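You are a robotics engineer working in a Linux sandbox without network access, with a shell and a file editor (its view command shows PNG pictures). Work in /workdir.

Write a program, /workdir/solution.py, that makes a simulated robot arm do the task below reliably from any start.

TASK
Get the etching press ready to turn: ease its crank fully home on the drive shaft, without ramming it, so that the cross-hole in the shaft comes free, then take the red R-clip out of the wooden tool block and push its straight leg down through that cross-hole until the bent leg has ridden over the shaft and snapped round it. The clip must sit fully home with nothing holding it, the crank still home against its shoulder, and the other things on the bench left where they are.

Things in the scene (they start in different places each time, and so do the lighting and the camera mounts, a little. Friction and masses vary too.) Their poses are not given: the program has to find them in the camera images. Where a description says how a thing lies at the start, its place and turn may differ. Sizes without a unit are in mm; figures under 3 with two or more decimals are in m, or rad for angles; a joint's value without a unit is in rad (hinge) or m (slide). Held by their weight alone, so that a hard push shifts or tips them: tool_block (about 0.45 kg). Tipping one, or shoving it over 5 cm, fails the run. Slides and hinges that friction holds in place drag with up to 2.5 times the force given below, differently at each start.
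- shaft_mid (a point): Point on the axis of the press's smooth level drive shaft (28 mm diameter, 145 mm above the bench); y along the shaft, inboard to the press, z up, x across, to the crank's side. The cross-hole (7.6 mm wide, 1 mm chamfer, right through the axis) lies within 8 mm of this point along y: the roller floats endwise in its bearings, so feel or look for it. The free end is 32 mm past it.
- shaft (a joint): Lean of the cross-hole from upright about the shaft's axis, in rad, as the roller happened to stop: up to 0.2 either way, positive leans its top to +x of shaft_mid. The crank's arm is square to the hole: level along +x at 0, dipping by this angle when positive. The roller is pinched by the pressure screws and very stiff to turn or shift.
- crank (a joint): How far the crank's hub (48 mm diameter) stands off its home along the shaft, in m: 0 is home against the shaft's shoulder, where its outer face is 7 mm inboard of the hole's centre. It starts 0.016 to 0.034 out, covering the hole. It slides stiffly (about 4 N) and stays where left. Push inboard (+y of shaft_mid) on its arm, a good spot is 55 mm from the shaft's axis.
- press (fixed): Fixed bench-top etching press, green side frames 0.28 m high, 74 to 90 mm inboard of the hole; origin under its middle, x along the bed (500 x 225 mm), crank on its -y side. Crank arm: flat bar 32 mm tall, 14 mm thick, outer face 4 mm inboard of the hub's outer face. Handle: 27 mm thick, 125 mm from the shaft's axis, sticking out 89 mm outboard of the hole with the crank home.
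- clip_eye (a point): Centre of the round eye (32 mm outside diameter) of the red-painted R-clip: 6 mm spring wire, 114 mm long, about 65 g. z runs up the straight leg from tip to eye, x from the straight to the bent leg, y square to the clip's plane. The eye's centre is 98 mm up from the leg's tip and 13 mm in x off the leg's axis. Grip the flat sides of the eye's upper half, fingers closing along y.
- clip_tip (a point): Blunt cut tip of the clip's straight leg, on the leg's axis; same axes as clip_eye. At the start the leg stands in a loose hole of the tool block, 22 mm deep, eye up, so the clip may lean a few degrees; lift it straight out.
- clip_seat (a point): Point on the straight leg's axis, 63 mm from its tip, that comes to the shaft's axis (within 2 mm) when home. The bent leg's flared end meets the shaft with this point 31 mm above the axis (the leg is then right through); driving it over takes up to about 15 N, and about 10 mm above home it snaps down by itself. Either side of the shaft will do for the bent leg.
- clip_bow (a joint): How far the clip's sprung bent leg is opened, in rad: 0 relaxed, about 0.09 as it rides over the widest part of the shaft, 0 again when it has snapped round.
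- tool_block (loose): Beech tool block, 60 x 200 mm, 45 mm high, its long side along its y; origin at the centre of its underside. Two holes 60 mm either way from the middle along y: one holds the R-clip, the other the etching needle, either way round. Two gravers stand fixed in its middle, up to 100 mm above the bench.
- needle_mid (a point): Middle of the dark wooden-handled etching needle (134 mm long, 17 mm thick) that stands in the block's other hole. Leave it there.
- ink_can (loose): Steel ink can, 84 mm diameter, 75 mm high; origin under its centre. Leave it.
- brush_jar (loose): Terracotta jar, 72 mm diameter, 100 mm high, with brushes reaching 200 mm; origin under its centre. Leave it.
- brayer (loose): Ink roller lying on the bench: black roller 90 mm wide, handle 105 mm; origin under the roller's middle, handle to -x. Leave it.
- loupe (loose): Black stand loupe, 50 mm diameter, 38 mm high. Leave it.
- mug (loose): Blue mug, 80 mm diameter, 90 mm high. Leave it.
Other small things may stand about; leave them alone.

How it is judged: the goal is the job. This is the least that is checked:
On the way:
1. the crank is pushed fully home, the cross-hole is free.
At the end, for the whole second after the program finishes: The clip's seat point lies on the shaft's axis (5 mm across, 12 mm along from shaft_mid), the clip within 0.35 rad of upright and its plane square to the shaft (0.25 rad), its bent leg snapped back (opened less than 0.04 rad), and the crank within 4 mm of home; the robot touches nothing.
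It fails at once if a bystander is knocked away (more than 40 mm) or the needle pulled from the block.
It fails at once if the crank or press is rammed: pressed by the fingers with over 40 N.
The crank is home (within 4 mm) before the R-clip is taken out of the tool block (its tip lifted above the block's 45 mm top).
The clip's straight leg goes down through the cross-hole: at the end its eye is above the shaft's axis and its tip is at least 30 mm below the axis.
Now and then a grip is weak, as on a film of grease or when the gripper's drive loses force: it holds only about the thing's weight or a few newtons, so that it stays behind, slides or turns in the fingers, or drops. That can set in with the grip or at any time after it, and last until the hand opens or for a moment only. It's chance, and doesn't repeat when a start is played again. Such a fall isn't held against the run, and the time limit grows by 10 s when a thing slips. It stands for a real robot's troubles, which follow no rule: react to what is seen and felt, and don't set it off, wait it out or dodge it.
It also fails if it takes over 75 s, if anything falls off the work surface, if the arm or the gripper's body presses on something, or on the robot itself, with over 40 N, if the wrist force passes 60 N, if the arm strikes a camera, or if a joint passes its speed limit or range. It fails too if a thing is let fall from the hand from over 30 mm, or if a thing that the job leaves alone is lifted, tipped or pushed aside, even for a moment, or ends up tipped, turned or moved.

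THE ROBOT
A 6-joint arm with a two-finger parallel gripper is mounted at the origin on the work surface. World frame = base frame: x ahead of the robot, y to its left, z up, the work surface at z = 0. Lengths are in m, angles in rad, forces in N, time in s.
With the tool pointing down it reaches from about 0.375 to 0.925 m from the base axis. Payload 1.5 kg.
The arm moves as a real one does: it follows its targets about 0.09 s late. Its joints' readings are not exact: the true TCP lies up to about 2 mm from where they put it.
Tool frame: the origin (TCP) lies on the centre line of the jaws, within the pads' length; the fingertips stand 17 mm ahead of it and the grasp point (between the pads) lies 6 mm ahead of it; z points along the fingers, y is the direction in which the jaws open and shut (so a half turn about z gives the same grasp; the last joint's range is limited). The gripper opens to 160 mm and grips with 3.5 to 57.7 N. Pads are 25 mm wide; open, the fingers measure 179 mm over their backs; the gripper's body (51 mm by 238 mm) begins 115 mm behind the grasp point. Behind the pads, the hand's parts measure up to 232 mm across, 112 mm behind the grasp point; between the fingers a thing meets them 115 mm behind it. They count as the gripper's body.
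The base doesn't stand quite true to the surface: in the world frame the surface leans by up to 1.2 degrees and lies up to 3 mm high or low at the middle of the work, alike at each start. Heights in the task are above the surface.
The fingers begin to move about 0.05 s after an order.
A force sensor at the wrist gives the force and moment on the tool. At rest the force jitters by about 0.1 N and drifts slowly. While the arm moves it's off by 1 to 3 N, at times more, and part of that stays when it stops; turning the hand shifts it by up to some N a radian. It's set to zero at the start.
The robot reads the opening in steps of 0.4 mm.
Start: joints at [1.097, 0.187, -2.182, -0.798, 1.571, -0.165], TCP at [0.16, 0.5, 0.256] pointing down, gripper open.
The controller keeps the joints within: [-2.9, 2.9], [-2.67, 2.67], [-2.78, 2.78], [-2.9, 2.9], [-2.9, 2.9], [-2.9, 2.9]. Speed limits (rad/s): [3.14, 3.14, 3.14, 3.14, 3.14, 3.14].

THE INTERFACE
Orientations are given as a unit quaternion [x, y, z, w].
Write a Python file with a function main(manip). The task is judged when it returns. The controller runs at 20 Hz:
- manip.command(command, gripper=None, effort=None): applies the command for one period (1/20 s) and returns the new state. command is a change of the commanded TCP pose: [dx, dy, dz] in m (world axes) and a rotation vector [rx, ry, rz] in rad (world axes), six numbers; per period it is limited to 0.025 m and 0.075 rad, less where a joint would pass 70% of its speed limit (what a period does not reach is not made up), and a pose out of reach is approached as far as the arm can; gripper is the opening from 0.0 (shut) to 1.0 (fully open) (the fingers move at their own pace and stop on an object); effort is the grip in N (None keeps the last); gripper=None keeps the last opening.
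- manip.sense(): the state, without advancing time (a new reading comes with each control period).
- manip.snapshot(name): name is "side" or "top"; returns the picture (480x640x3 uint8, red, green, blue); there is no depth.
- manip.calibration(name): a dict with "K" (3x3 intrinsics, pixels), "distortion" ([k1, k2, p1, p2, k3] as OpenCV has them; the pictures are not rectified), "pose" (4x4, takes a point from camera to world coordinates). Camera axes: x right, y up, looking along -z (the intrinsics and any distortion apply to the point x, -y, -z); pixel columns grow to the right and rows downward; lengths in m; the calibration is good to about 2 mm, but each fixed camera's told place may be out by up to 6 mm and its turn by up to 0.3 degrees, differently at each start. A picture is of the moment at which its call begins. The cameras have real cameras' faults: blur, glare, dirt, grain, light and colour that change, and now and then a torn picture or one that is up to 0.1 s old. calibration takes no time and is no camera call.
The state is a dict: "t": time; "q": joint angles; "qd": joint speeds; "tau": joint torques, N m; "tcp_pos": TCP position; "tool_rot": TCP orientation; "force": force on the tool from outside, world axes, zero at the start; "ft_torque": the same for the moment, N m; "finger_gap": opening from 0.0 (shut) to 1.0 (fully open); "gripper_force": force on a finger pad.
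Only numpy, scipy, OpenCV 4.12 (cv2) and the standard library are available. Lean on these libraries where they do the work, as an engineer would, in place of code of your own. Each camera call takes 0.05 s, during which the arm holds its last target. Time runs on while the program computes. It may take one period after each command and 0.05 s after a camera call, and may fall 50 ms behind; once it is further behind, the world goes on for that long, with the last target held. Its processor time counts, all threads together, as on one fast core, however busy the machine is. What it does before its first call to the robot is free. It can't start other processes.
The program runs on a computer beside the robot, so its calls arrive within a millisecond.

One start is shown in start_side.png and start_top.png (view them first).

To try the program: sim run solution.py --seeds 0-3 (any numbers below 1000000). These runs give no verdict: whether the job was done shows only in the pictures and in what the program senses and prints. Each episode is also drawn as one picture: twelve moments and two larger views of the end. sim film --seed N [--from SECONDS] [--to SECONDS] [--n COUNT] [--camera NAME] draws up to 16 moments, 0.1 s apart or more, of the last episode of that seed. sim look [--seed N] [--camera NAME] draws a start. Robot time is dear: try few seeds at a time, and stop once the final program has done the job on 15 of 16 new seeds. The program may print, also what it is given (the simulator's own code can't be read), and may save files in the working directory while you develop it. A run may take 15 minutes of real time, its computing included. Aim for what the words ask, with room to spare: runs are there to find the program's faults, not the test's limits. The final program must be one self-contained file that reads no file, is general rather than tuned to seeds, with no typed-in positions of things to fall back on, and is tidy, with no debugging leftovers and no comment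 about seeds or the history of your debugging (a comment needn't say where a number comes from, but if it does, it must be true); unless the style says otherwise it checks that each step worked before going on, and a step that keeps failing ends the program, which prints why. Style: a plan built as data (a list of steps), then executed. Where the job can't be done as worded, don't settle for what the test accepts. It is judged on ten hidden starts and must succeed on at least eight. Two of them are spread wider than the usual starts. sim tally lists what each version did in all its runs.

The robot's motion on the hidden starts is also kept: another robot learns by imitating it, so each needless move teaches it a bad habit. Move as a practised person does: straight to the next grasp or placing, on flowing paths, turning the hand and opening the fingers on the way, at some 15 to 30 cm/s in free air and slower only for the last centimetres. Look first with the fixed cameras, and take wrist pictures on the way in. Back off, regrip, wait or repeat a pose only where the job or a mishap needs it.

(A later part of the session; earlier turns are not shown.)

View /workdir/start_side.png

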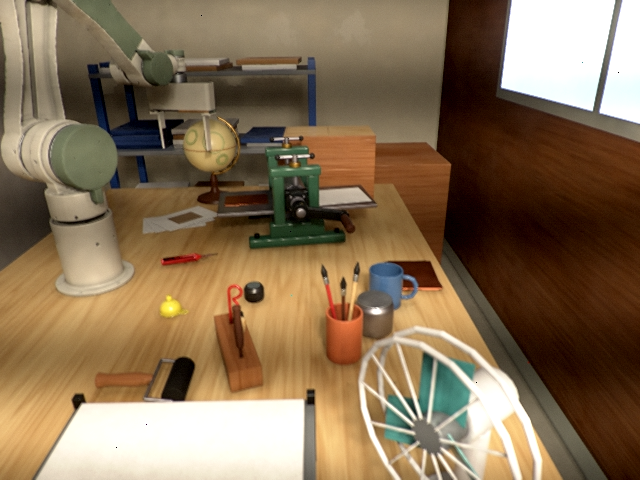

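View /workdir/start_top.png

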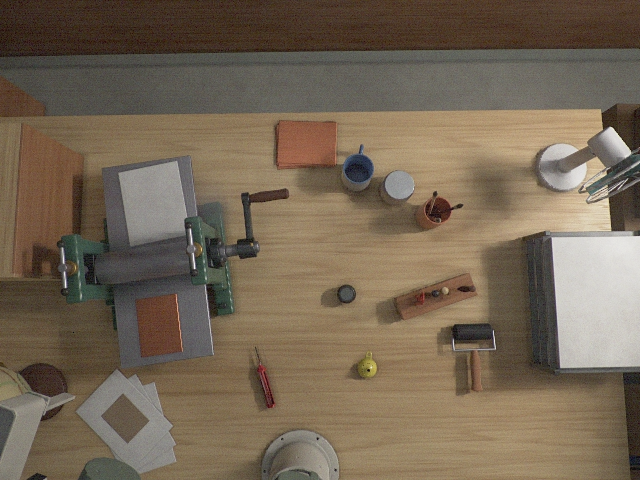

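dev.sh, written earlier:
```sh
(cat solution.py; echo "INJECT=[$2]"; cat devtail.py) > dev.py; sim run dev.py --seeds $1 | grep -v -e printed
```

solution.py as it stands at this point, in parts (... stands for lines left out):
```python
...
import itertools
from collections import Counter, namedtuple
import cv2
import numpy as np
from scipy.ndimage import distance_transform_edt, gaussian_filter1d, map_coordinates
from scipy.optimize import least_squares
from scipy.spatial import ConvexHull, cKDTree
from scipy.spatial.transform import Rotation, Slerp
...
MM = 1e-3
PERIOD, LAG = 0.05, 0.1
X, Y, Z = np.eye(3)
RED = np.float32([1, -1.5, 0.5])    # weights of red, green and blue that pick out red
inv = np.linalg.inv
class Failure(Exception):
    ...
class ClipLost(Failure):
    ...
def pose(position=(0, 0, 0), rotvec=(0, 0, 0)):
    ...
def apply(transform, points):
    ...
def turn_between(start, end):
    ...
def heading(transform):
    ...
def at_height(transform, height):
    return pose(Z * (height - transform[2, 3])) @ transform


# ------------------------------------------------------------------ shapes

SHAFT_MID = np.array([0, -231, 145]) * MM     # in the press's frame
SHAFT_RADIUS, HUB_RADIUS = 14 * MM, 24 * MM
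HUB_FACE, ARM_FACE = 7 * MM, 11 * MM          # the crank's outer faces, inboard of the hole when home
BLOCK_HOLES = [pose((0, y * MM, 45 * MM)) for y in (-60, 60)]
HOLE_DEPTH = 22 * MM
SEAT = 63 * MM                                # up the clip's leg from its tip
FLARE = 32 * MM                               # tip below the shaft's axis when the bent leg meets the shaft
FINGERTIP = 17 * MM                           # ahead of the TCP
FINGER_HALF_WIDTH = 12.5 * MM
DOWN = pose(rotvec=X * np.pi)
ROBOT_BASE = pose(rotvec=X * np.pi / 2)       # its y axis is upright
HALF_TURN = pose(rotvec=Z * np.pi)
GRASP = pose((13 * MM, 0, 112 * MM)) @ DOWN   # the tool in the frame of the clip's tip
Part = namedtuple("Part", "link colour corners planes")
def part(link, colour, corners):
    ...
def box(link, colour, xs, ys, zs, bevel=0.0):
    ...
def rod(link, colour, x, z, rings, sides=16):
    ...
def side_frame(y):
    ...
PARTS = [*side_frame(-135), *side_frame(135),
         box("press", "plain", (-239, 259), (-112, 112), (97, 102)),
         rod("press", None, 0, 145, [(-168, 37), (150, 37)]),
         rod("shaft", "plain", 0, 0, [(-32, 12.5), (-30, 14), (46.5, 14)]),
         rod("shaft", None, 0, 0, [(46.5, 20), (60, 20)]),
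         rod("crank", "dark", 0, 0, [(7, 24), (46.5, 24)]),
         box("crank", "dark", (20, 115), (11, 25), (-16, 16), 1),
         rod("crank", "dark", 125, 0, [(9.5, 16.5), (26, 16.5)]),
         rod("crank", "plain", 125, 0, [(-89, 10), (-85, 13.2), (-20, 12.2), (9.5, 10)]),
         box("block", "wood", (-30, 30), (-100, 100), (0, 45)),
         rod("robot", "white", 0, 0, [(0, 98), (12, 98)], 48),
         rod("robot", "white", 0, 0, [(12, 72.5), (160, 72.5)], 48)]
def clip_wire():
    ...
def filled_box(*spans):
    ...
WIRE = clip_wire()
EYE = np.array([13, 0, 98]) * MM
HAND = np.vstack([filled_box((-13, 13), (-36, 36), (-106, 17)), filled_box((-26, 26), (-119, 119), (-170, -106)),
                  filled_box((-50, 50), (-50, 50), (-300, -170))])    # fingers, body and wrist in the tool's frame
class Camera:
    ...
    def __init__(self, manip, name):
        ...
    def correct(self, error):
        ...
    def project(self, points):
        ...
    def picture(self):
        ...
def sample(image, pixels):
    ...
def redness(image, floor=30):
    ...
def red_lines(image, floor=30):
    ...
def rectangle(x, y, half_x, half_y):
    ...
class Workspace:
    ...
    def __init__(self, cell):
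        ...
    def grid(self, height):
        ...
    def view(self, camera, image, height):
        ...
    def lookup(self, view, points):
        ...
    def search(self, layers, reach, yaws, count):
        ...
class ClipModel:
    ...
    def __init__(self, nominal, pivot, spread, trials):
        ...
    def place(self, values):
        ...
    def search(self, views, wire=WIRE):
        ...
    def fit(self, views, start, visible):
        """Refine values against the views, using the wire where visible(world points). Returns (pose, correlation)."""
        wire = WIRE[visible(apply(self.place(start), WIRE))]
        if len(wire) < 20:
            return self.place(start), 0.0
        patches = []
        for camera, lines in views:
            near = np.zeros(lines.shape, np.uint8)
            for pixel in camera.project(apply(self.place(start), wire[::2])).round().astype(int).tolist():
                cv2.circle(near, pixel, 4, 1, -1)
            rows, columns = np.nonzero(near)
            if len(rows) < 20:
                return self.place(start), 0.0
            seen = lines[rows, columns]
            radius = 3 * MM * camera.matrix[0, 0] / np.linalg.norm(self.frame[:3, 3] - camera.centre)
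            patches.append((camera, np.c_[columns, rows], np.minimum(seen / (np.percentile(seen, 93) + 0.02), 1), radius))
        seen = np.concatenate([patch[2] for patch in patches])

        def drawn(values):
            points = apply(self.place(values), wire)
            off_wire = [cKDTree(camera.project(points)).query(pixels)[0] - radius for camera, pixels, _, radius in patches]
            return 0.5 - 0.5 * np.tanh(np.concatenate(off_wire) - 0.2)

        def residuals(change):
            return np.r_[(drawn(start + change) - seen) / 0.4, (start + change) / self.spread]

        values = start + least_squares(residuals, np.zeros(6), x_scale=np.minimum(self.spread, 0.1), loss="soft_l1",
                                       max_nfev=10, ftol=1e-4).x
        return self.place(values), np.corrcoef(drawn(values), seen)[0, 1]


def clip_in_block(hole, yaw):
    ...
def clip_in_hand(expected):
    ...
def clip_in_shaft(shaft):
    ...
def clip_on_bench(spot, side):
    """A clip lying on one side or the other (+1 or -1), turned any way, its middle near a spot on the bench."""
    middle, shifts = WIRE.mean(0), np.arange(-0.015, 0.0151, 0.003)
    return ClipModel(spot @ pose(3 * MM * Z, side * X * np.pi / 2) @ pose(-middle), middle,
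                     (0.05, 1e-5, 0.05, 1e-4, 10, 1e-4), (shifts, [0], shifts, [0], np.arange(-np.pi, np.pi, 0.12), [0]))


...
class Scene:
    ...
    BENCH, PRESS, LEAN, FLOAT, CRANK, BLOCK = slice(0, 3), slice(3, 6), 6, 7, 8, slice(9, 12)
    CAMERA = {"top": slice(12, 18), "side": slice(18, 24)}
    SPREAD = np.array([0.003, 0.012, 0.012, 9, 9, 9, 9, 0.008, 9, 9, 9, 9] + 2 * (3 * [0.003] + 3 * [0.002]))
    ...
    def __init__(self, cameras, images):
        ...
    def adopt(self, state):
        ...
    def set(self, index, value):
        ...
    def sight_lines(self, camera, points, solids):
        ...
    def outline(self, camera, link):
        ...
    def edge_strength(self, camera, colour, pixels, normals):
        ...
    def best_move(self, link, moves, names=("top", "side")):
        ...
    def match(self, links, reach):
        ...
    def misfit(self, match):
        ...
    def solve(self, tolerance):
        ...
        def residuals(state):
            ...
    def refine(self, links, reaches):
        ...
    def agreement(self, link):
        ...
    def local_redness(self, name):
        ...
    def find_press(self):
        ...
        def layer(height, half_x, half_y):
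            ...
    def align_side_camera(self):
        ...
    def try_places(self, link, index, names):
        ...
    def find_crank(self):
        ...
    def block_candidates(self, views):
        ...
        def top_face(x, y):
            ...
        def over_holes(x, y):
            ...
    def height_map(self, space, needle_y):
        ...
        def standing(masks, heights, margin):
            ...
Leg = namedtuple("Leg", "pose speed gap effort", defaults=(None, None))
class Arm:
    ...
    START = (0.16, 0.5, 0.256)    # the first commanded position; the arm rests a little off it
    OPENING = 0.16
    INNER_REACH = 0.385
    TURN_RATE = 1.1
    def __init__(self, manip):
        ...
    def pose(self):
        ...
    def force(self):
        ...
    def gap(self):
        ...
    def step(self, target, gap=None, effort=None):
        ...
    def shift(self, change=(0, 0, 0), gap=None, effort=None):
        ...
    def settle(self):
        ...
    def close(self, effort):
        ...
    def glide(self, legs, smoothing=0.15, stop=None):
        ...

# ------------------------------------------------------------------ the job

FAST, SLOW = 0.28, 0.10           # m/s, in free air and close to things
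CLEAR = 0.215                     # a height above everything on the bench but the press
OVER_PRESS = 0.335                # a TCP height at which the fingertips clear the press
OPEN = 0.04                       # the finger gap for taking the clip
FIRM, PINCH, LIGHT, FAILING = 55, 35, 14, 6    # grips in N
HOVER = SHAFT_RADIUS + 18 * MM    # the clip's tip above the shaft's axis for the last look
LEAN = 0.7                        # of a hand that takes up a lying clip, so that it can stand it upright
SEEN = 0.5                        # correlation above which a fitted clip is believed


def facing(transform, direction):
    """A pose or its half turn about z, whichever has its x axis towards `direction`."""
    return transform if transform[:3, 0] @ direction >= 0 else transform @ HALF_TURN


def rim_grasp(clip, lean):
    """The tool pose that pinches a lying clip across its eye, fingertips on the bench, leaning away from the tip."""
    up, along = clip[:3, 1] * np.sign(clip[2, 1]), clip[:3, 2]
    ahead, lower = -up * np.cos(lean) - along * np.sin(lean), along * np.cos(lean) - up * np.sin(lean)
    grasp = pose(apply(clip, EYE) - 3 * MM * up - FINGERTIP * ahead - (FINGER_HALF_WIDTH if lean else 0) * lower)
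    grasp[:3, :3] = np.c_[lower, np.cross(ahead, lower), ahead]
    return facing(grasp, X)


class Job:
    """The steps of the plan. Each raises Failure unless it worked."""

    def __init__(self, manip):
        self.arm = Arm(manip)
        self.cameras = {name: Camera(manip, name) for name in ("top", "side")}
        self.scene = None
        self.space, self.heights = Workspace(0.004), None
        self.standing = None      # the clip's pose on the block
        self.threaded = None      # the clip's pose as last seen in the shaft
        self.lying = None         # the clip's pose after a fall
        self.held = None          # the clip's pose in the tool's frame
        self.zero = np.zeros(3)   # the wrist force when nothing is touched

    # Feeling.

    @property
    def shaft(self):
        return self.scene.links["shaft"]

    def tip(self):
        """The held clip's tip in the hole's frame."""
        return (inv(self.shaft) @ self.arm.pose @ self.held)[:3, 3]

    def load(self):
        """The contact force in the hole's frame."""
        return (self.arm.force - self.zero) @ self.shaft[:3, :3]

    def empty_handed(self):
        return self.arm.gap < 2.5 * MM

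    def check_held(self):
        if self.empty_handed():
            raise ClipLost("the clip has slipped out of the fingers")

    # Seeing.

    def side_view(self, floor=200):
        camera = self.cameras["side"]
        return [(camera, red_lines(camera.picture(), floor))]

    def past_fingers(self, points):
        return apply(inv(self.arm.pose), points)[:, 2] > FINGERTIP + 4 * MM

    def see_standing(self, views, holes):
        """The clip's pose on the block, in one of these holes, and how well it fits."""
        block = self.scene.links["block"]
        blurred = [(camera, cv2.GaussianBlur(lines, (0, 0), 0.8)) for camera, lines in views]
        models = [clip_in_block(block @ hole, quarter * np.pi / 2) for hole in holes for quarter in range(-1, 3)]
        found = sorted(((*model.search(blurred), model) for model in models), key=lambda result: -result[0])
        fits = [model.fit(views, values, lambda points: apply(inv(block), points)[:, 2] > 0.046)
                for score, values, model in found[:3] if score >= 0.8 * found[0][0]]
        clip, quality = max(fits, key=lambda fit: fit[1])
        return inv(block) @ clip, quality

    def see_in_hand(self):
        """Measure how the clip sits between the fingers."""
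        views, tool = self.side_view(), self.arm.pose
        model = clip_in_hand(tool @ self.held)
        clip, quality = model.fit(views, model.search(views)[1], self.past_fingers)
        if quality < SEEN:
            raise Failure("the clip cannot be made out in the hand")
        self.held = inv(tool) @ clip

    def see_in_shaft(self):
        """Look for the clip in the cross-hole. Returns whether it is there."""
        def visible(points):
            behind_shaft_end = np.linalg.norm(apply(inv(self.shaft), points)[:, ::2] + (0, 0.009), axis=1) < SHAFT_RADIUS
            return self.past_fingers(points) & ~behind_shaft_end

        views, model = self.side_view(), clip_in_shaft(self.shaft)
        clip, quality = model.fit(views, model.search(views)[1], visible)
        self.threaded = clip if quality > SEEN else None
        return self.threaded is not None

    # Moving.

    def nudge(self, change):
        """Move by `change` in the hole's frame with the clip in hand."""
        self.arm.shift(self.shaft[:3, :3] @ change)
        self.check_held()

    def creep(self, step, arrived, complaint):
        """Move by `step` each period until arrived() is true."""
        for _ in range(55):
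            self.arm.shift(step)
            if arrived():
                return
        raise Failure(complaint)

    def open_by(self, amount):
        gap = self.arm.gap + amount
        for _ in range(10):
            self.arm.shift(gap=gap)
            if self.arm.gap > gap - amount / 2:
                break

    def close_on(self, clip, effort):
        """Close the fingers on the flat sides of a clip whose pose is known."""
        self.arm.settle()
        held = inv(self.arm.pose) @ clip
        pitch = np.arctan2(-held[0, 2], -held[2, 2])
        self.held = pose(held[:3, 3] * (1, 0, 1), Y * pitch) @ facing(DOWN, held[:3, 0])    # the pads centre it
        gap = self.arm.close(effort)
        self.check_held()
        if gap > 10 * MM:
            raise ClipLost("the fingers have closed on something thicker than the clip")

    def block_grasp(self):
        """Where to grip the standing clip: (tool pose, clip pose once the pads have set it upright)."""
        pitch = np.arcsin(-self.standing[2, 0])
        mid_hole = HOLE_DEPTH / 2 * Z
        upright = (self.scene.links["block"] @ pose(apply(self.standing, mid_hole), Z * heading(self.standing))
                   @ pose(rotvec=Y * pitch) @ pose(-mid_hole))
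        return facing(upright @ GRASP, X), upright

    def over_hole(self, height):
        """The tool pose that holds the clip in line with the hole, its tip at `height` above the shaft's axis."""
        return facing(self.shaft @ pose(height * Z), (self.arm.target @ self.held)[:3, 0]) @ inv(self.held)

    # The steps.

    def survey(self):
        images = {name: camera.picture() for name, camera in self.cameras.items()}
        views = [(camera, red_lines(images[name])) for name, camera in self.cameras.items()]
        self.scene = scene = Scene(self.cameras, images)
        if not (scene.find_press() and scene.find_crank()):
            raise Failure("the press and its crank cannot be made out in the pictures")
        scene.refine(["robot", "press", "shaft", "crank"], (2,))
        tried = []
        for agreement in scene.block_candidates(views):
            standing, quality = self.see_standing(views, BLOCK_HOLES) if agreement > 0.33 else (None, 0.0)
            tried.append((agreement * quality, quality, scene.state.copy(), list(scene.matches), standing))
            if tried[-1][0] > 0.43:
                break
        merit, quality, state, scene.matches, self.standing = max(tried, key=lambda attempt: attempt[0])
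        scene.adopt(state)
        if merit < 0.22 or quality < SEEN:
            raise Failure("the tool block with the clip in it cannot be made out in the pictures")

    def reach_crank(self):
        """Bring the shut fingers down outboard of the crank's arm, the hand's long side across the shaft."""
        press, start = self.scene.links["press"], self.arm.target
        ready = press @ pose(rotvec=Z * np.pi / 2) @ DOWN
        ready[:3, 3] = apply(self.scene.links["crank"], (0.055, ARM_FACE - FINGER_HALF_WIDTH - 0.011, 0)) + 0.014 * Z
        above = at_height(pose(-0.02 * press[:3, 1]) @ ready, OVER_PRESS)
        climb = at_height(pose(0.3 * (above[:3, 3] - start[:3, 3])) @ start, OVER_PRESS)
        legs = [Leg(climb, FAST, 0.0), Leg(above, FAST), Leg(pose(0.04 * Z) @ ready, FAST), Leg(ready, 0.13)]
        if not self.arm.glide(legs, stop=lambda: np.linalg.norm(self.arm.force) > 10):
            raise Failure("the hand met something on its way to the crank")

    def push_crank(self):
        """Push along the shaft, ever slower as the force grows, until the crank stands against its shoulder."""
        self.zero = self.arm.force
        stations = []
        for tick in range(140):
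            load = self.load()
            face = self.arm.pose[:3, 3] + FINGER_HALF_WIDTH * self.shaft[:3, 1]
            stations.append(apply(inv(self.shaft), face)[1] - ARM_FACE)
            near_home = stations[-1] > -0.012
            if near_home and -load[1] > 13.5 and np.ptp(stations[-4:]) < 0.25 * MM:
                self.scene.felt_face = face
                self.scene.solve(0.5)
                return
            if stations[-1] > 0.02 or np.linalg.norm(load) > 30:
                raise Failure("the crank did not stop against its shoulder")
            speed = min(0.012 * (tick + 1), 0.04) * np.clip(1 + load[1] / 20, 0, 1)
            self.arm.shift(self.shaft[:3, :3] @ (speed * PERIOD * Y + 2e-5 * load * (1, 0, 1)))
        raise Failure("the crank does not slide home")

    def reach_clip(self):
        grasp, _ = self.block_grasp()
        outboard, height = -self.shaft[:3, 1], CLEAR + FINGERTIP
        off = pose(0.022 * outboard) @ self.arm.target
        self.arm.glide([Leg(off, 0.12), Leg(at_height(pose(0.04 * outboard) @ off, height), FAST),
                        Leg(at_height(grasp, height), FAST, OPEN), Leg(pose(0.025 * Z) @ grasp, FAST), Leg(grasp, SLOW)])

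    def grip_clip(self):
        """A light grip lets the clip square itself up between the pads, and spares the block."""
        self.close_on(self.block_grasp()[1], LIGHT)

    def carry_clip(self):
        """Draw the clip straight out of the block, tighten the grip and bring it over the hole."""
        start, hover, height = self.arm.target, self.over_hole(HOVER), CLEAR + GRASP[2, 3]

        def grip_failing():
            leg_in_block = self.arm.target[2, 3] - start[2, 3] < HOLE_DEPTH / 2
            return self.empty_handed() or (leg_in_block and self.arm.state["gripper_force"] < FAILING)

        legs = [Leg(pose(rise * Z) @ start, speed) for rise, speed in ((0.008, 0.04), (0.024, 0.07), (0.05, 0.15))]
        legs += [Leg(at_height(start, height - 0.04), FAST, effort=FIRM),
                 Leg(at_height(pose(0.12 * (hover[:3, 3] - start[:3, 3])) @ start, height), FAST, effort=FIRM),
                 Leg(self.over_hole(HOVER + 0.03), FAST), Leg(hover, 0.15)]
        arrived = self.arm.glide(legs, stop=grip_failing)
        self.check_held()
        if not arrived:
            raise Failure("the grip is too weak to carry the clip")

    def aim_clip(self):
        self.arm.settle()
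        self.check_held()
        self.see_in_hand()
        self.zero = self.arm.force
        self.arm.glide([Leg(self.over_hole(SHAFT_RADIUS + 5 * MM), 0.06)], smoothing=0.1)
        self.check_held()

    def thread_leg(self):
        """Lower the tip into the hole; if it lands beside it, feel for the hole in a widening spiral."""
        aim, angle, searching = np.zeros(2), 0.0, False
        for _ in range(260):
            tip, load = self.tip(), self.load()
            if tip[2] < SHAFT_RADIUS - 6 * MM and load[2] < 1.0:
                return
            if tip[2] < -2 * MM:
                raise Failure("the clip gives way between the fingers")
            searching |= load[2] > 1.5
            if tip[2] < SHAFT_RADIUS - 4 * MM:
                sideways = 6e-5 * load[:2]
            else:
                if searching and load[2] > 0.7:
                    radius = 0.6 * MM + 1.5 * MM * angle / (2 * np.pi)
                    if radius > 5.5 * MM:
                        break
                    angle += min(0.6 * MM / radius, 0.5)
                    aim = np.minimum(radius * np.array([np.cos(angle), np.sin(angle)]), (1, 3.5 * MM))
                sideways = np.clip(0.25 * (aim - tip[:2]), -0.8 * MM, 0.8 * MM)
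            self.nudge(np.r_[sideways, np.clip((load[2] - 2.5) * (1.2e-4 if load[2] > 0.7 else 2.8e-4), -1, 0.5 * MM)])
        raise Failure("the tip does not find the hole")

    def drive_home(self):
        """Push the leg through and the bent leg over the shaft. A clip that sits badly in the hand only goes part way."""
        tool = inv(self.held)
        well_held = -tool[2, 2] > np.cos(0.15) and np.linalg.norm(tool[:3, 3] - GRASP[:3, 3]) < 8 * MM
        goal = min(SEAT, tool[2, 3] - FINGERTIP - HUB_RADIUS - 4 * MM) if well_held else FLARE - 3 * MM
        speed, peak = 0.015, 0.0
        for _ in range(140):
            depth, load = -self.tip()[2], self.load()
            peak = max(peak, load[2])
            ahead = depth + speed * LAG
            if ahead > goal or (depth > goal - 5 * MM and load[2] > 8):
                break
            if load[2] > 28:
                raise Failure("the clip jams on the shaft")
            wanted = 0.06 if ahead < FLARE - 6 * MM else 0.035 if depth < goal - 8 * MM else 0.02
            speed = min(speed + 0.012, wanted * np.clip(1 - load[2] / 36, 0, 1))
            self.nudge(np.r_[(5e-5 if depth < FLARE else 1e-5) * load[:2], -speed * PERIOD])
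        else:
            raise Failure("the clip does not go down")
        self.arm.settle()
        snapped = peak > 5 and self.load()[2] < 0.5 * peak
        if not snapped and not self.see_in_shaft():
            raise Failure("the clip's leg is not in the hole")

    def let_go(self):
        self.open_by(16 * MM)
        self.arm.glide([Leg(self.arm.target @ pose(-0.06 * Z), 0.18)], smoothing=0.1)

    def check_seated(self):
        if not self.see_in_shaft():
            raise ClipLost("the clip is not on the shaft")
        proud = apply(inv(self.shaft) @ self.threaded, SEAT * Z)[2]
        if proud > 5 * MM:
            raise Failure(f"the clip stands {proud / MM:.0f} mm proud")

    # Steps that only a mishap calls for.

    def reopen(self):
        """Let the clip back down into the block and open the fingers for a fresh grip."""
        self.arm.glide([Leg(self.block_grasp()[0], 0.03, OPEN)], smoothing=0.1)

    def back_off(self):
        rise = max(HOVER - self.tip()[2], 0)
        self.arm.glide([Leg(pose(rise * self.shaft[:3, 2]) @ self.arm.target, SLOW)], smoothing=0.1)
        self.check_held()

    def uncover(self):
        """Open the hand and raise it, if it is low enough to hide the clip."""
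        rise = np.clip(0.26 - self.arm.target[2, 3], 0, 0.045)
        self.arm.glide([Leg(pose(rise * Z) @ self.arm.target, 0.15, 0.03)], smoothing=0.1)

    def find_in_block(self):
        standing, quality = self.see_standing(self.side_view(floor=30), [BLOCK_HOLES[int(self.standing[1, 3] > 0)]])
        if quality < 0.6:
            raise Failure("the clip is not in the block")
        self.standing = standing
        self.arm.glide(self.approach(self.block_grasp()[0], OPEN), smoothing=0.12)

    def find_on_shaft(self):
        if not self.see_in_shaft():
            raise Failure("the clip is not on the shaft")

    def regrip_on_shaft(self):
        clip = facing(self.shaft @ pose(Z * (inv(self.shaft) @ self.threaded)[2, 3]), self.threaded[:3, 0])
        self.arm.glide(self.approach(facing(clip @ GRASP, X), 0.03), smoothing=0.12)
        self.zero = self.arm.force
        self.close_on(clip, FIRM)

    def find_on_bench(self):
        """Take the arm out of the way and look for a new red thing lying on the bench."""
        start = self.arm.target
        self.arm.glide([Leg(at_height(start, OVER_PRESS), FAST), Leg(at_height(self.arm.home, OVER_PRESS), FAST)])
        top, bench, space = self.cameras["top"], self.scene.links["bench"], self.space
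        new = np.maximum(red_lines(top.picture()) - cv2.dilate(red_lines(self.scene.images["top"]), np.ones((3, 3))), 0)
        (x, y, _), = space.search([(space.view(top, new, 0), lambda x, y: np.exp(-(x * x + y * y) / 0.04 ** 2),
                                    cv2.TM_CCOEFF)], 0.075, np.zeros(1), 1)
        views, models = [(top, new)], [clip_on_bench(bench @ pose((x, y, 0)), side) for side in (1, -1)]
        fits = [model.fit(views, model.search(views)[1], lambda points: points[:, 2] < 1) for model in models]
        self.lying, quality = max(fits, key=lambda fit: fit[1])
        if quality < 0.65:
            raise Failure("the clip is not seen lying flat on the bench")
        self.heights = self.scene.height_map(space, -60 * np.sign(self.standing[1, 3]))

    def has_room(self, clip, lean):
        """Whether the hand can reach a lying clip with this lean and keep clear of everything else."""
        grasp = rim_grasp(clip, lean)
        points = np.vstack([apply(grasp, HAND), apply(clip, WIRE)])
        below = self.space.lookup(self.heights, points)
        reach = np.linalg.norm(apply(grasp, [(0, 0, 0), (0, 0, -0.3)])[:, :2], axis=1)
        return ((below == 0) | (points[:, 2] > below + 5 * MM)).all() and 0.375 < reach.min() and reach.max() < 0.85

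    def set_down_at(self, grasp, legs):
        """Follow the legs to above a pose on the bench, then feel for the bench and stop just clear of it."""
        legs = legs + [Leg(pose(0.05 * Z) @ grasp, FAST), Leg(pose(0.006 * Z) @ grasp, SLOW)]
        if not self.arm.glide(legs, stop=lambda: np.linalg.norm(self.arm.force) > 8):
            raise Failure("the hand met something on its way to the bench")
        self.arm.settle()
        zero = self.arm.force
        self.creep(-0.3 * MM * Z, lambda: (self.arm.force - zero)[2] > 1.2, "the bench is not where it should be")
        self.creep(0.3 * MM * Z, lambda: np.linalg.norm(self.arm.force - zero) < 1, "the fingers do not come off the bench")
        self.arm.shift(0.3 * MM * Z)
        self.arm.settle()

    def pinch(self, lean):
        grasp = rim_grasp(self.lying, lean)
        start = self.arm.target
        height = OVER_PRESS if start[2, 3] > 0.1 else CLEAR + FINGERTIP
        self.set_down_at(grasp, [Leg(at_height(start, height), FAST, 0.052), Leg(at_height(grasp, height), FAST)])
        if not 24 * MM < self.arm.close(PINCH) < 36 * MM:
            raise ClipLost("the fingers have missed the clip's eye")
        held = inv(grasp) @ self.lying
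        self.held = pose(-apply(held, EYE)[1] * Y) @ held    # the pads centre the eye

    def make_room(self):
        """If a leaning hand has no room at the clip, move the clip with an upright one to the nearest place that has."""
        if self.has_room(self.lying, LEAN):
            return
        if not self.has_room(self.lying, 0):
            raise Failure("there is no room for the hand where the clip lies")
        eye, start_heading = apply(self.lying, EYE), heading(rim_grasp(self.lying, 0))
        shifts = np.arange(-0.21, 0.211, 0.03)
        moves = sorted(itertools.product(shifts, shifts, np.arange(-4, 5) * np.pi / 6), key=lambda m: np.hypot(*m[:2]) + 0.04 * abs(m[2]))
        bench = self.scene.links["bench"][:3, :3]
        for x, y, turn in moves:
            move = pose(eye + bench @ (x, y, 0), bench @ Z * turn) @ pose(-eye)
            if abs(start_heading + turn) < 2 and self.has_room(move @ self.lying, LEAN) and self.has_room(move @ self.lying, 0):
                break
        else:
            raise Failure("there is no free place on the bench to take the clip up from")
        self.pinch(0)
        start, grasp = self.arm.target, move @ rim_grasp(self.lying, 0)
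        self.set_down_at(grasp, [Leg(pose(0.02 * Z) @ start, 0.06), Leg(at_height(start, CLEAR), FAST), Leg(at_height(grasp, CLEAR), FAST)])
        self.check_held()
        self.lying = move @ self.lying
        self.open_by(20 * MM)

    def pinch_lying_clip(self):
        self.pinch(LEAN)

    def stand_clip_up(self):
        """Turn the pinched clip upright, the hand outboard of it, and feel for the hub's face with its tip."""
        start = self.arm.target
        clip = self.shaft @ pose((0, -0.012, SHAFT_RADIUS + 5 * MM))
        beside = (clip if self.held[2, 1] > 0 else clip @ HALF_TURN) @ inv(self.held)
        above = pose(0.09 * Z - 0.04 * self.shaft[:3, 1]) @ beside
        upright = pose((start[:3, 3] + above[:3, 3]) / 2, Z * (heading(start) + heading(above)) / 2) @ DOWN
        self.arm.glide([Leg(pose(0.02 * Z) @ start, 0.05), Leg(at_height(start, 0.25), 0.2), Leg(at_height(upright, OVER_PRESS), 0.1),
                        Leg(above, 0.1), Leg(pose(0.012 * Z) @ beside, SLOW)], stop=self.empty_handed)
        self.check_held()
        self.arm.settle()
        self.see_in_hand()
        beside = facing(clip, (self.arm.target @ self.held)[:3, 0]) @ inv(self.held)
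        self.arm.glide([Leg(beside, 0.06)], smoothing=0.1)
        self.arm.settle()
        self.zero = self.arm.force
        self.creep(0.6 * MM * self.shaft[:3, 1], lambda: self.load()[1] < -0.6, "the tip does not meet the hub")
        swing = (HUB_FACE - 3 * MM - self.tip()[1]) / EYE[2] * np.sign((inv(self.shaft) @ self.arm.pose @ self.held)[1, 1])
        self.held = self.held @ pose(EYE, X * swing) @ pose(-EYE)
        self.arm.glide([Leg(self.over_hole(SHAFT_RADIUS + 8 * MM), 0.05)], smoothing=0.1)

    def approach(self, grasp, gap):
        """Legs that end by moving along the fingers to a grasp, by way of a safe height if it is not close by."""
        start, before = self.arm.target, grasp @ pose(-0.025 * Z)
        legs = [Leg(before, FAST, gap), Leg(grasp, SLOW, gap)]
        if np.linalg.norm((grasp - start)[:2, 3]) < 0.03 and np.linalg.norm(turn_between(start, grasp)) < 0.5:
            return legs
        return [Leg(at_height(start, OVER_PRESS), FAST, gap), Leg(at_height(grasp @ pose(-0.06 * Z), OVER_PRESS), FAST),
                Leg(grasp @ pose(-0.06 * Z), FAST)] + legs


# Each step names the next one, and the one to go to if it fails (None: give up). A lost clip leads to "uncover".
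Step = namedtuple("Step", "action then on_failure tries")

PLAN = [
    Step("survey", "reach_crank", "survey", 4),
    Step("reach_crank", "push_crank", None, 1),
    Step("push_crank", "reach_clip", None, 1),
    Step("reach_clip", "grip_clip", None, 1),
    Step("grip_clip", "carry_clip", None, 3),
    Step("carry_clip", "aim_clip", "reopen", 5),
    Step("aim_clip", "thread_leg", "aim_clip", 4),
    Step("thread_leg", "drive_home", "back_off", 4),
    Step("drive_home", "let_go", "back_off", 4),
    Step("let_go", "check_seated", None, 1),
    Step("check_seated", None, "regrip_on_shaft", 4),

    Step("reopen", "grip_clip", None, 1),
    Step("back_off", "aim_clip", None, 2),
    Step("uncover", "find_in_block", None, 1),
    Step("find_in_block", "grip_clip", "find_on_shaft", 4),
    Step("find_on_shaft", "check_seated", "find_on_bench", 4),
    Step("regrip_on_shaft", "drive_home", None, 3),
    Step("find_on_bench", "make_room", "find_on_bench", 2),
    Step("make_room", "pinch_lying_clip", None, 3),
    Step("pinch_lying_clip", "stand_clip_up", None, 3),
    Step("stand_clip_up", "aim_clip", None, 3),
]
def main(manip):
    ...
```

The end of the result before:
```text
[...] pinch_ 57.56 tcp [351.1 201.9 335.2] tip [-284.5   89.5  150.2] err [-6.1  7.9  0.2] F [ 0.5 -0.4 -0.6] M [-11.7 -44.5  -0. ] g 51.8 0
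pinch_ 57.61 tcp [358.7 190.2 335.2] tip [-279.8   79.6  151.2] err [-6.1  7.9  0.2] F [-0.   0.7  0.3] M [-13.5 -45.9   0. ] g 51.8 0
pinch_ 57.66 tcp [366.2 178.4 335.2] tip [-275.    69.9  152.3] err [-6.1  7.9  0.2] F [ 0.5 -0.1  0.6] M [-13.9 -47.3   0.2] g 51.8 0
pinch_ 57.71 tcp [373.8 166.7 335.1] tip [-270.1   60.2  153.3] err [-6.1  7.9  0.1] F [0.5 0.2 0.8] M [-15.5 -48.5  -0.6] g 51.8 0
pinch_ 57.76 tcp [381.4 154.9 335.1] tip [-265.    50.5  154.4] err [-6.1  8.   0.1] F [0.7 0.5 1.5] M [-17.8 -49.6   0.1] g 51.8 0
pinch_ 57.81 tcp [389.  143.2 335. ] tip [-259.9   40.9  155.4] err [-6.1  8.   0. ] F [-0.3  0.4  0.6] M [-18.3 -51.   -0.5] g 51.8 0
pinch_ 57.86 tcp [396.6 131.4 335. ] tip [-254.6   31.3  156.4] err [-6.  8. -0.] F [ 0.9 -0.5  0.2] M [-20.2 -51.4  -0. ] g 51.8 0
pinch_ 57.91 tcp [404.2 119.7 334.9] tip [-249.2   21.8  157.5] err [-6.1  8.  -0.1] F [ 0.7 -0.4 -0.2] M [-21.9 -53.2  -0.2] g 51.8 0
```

```bash
cd /workdir && cp solution.py sol_lean.py && python3 - <<'E'
s=open('solution.py').read()
a=s.index('def rim_grasp');b=s.index('class Job:')
s=s[:a]+'''def standing_up(clip):
    """Tool poses that pinch a lying clip across its eye, then tip it up to stand on its tip; and its pose then."""
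    up, along = clip[:3, 1] * np.sign(clip[2, 1]), clip[:3, 2]
    grasp = pose(apply(clip, EYE) + (FINGERTIP - WIRE_RADIUS) * up)
    grasp[:3, :3] = np.c_[along, np.cross(-up, along), -up]
    grasp, pivot = facing(grasp, X), pose(clip[:3, 3] - WIRE_RADIUS * up)
    angles = np.radians([0, 20, 40, 60, 75, 90])
    clips = [pivot @ pose(rotvec=angle * np.cross(along, up)) @ inv(pivot) @ clip for angle in angles]
    deeper = np.interp(angles, (0.7, 1.4), (0, 6 * MM))    # keeps the tip on the bench and the eye well between the pads
    tools = [pose(apply(tipped, EYE) - apply(clip, EYE) - push * up) @ grasp for tipped, push in zip(clips, deeper)]
    return tools, clips[-1]


'''+s[b:]
a=s.index('        self.heights = self.scene.height_map');b=s.index('    def approach(')
s=s[:a]+'''
    def pinch_lying_clip(self):
        """Feel for the bench either side of the clip's eye and pinch the eye so lightly that it can swivel."""
        tools, _ = standing_up(self.lying)
        heights = self.scene.height_map(self.space, -60 * np.sign(self.standing[1, 3]))
        hand = np.vstack([apply(tool, HAND) for tool in tools])
        below = self.space.lookup(heights, hand)
        if ((below > 0) & (hand[:, 2] < below + 5 * MM)).any():
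            raise Failure("there is no room for the hand where the clip lies")
        if not self.arm.glide(self.approach(pose(5 * MM * Z) @ tools[0], 0.052), stop=self.bumped):
            raise Failure("the hand met something on its way to the bench")
        self.arm.settle()
        self.zero = self.arm.force
        self.creep(-0.3 * MM * Z, lambda: self.load()[2] > 1, "the bench is not where it should be")
        self.arm.shift(1.2 * MM * Z)
        if not 24 * MM < self.arm.close(SWIVEL) < 36 * MM:
            raise ClipLost("the fingers have missed the clip's eye")

    def stand_clip_up(self):
        """Tip the clip up, grip it firmly and bring it to just outboard of the hole."""
        tools, upright = standing_up(self.lying)
        felt = self.arm.target @ inv(tools[0])
        self.arm.glide([Leg(felt @ tool, 0.08) for tool in tools[1:]], smoothing=0.1, stop=self.empty_handed)
        self.arm.close(FIRM)
        self.check_held()
        held = inv(tools[-1]) @ upright
        self.held = pose(-apply(held, EYE)[1] * Y) @ held    # the pads centre the eye
        start, beside = self.arm.target, self.over_hole(HOVER, outboard=0.012)
        self.arm.glide([Leg(at_height(start, OVER_PRESS), FAST), Leg(at_height(beside, OVER_PRESS), FAST),
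                        Leg(beside, SLOW)], stop=self.empty_handed)
        self.check_held()

    def feel_for_hub(self):
        """Touch the hub's face with the tip, which tells how far the pinched clip has swivelled."""
        self.arm.settle()
        self.see_in_hand()
        self.arm.glide([Leg(self.over_hole(SHAFT_RADIUS + 5 * MM, outboard=0.012), 0.06)], smoothing=0.1)
        self.arm.settle()
        self.zero = self.arm.force
        self.creep(0.6 * MM * self.shaft[:3, 1], lambda: self.load()[1] < -0.6, "the tip does not meet the hub")
        inboard = np.sign((inv(self.shaft) @ self.arm.pose @ self.held)[1, 1])
        swivel = inboard * (HUB_FACE - WIRE_RADIUS - self.tip()[1]) / EYE[2]
        self.held = self.held @ pose(EYE, X * swivel) @ pose(-EYE)
        self.arm.glide([Leg(self.over_hole(SHAFT_RADIUS + 5 * MM), 0.05)], smoothing=0.1)
        self.zero = self.arm.force


'''+s[s.index('# Each step names the next one'):]
s=s.replace('''    def block_grasp(self):''','''    def approach(self, grasp, gap):
        """Legs that end by moving along the fingers to a grasp, by way of a safe height if it is not close by."""
        start, before, further = self.arm.target, grasp @ pose(-0.025 * Z), grasp @ pose(-0.06 * Z)
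        legs = [Leg(before, FAST, gap), Leg(grasp, SLOW, gap)]
        if np.linalg.norm((grasp - start)[:2, 3]) < 0.03 and np.linalg.norm(turn_between(start, grasp)) < 0.5:
            return legs
        return [Leg(at_height(start, OVER_PRESS), FAST, gap), Leg(at_height(further, OVER_PRESS), FAST),
                Leg(further, FAST)] + legs

    def block_grasp(self):''')
s=s.replace('''    def over_hole(self, height):
        """The tool pose that holds the clip in line with the hole, its tip at `height` above the shaft's axis."""
        return facing(self.shaft @ pose(height * Z), (self.arm.target @ self.held)[:3, 0]) @ inv(self.held)
''','''    def over_hole(self, height, outboard=0.0):
        """The tool pose that holds the clip in line with the hole, its tip at `height` above the shaft's axis."""
        clip = self.shaft @ pose((0, -outboard, height))
        return facing(clip, (self.arm.target @ self.held)[:3, 0]) @ inv(self.held)
''')
s=s.replace('''    def empty_handed(self):''','''    def bumped(self):
        return np.linalg.norm(self.arm.force) > 10

    def empty_handed(self):''')
s=s.replace("stop=lambda: np.linalg.norm(self.arm.force) > 10)","stop=self.bumped)")
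s=s.replace("FIRM, PINCH, LIGHT, FAILING = 55, 35, 14, 6    # grips in N","FIRM, LIGHT, SWIVEL = 55, 14, 5    # grips in N\nFAILING = 6                       # N on a pad, below which a grip is failing")
s=s.replace("LEAN = 0.7                        # of a hand that takes up a lying clip, so that it can stand it upright\n","")
s=s.replace("self.space, self.heights = Workspace(0.004), None","self.space = Workspace(0.004)")
s=s.replace("SHAFT_RADIUS, HUB_RADIUS = 14 * MM, 24 * MM","SHAFT_RADIUS, HUB_RADIUS, WIRE_RADIUS = 14 * MM, 24 * MM, 3 * MM")
s=s.replace("radius = 3 * MM * camera","radius = WIRE_RADIUS * camera").replace("spot @ pose(3 * MM * Z,","spot @ pose(WIRE_RADIUS * Z,")
s=s.replace('''    Step("find_on_bench", "make_room", "find_on_bench", 2),
    Step("make_room", "pinch_lying_clip", None, 3),
''','''    Step("find_on_bench", "pinch_lying_clip", "find_on_bench", 2),
''').replace('''    Step("stand_clip_up", "aim_clip", None, 3),
''','''    Step("stand_clip_up", "feel_for_hub", None, 3),
    Step("feel_for_hub", "thread_leg", None, 3),
''')
s=s.replace("np.linalg.norm(tool[:3, 3] - GRASP[:3, 3]) < 8 * MM","np.linalg.norm(tool[:3, 3] - GRASP[:3, 3]) < 8 * MM")
open('solution.py','w').write(s)
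E
sh dev.sh 8-8 "(0.1,'carry_clip',48,8)"
```

```text
seed 8: ran (50.93 s, 0.78 s of it while the program computed)
  peaks (forces smoothed over 0.04 s; joint_speed as a share of its limit): {'wrist_N': 15.4, 'joint_speed': 0.53}
    carry_clip: the clip has slipped out of the fingers
    find_in_block: the clip is not in the block
    find_on_shaft: the clip is not on the shaft
    thread_leg: the clip has slipped out of the fingers
    find_in_block: the clip is not in the block
    find_on_shaft: the clip is not on the shaft
    feel_for_hub: the clip cannot be made out in the hand
    Giving up at step 'feel_for_hub': the clip cannot be made out in the hand.
    key 14316 survey@0.6 reach_cr@4.4 push_cra@5.9 reach_cl@9.4 grip_cli@9.8 carry_cl@12.9 uncover@13.4 find_in_@13.6 find_on_@13.8 find_on_@17.0 pinch_ly@23.1 stand_cl@28.9 feel_for@31.9 thread_l@34.2 uncover@34.7 find_in_@34.9 find_on_@35.0 find_on_@38.7 pinch_ly@43.9 stand_cl@49.3 feel_for@49.6
    ['survey 0.93', 'find_in_ 0.32', 'find_in_ 0.21', 'find_on_ 0.21', 'find_on_ 0.90', 'find_on_ 0.56', 'feel_for 0.69', 'find_in_ 0.28', 'find_on_ 0.11', 'find_on_ 0.65', 'find_on_ 0.95', 'feel_for 0.44']
seed 8 drawn, picture: /workdir/pics/film_102_8.png
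1 run
```

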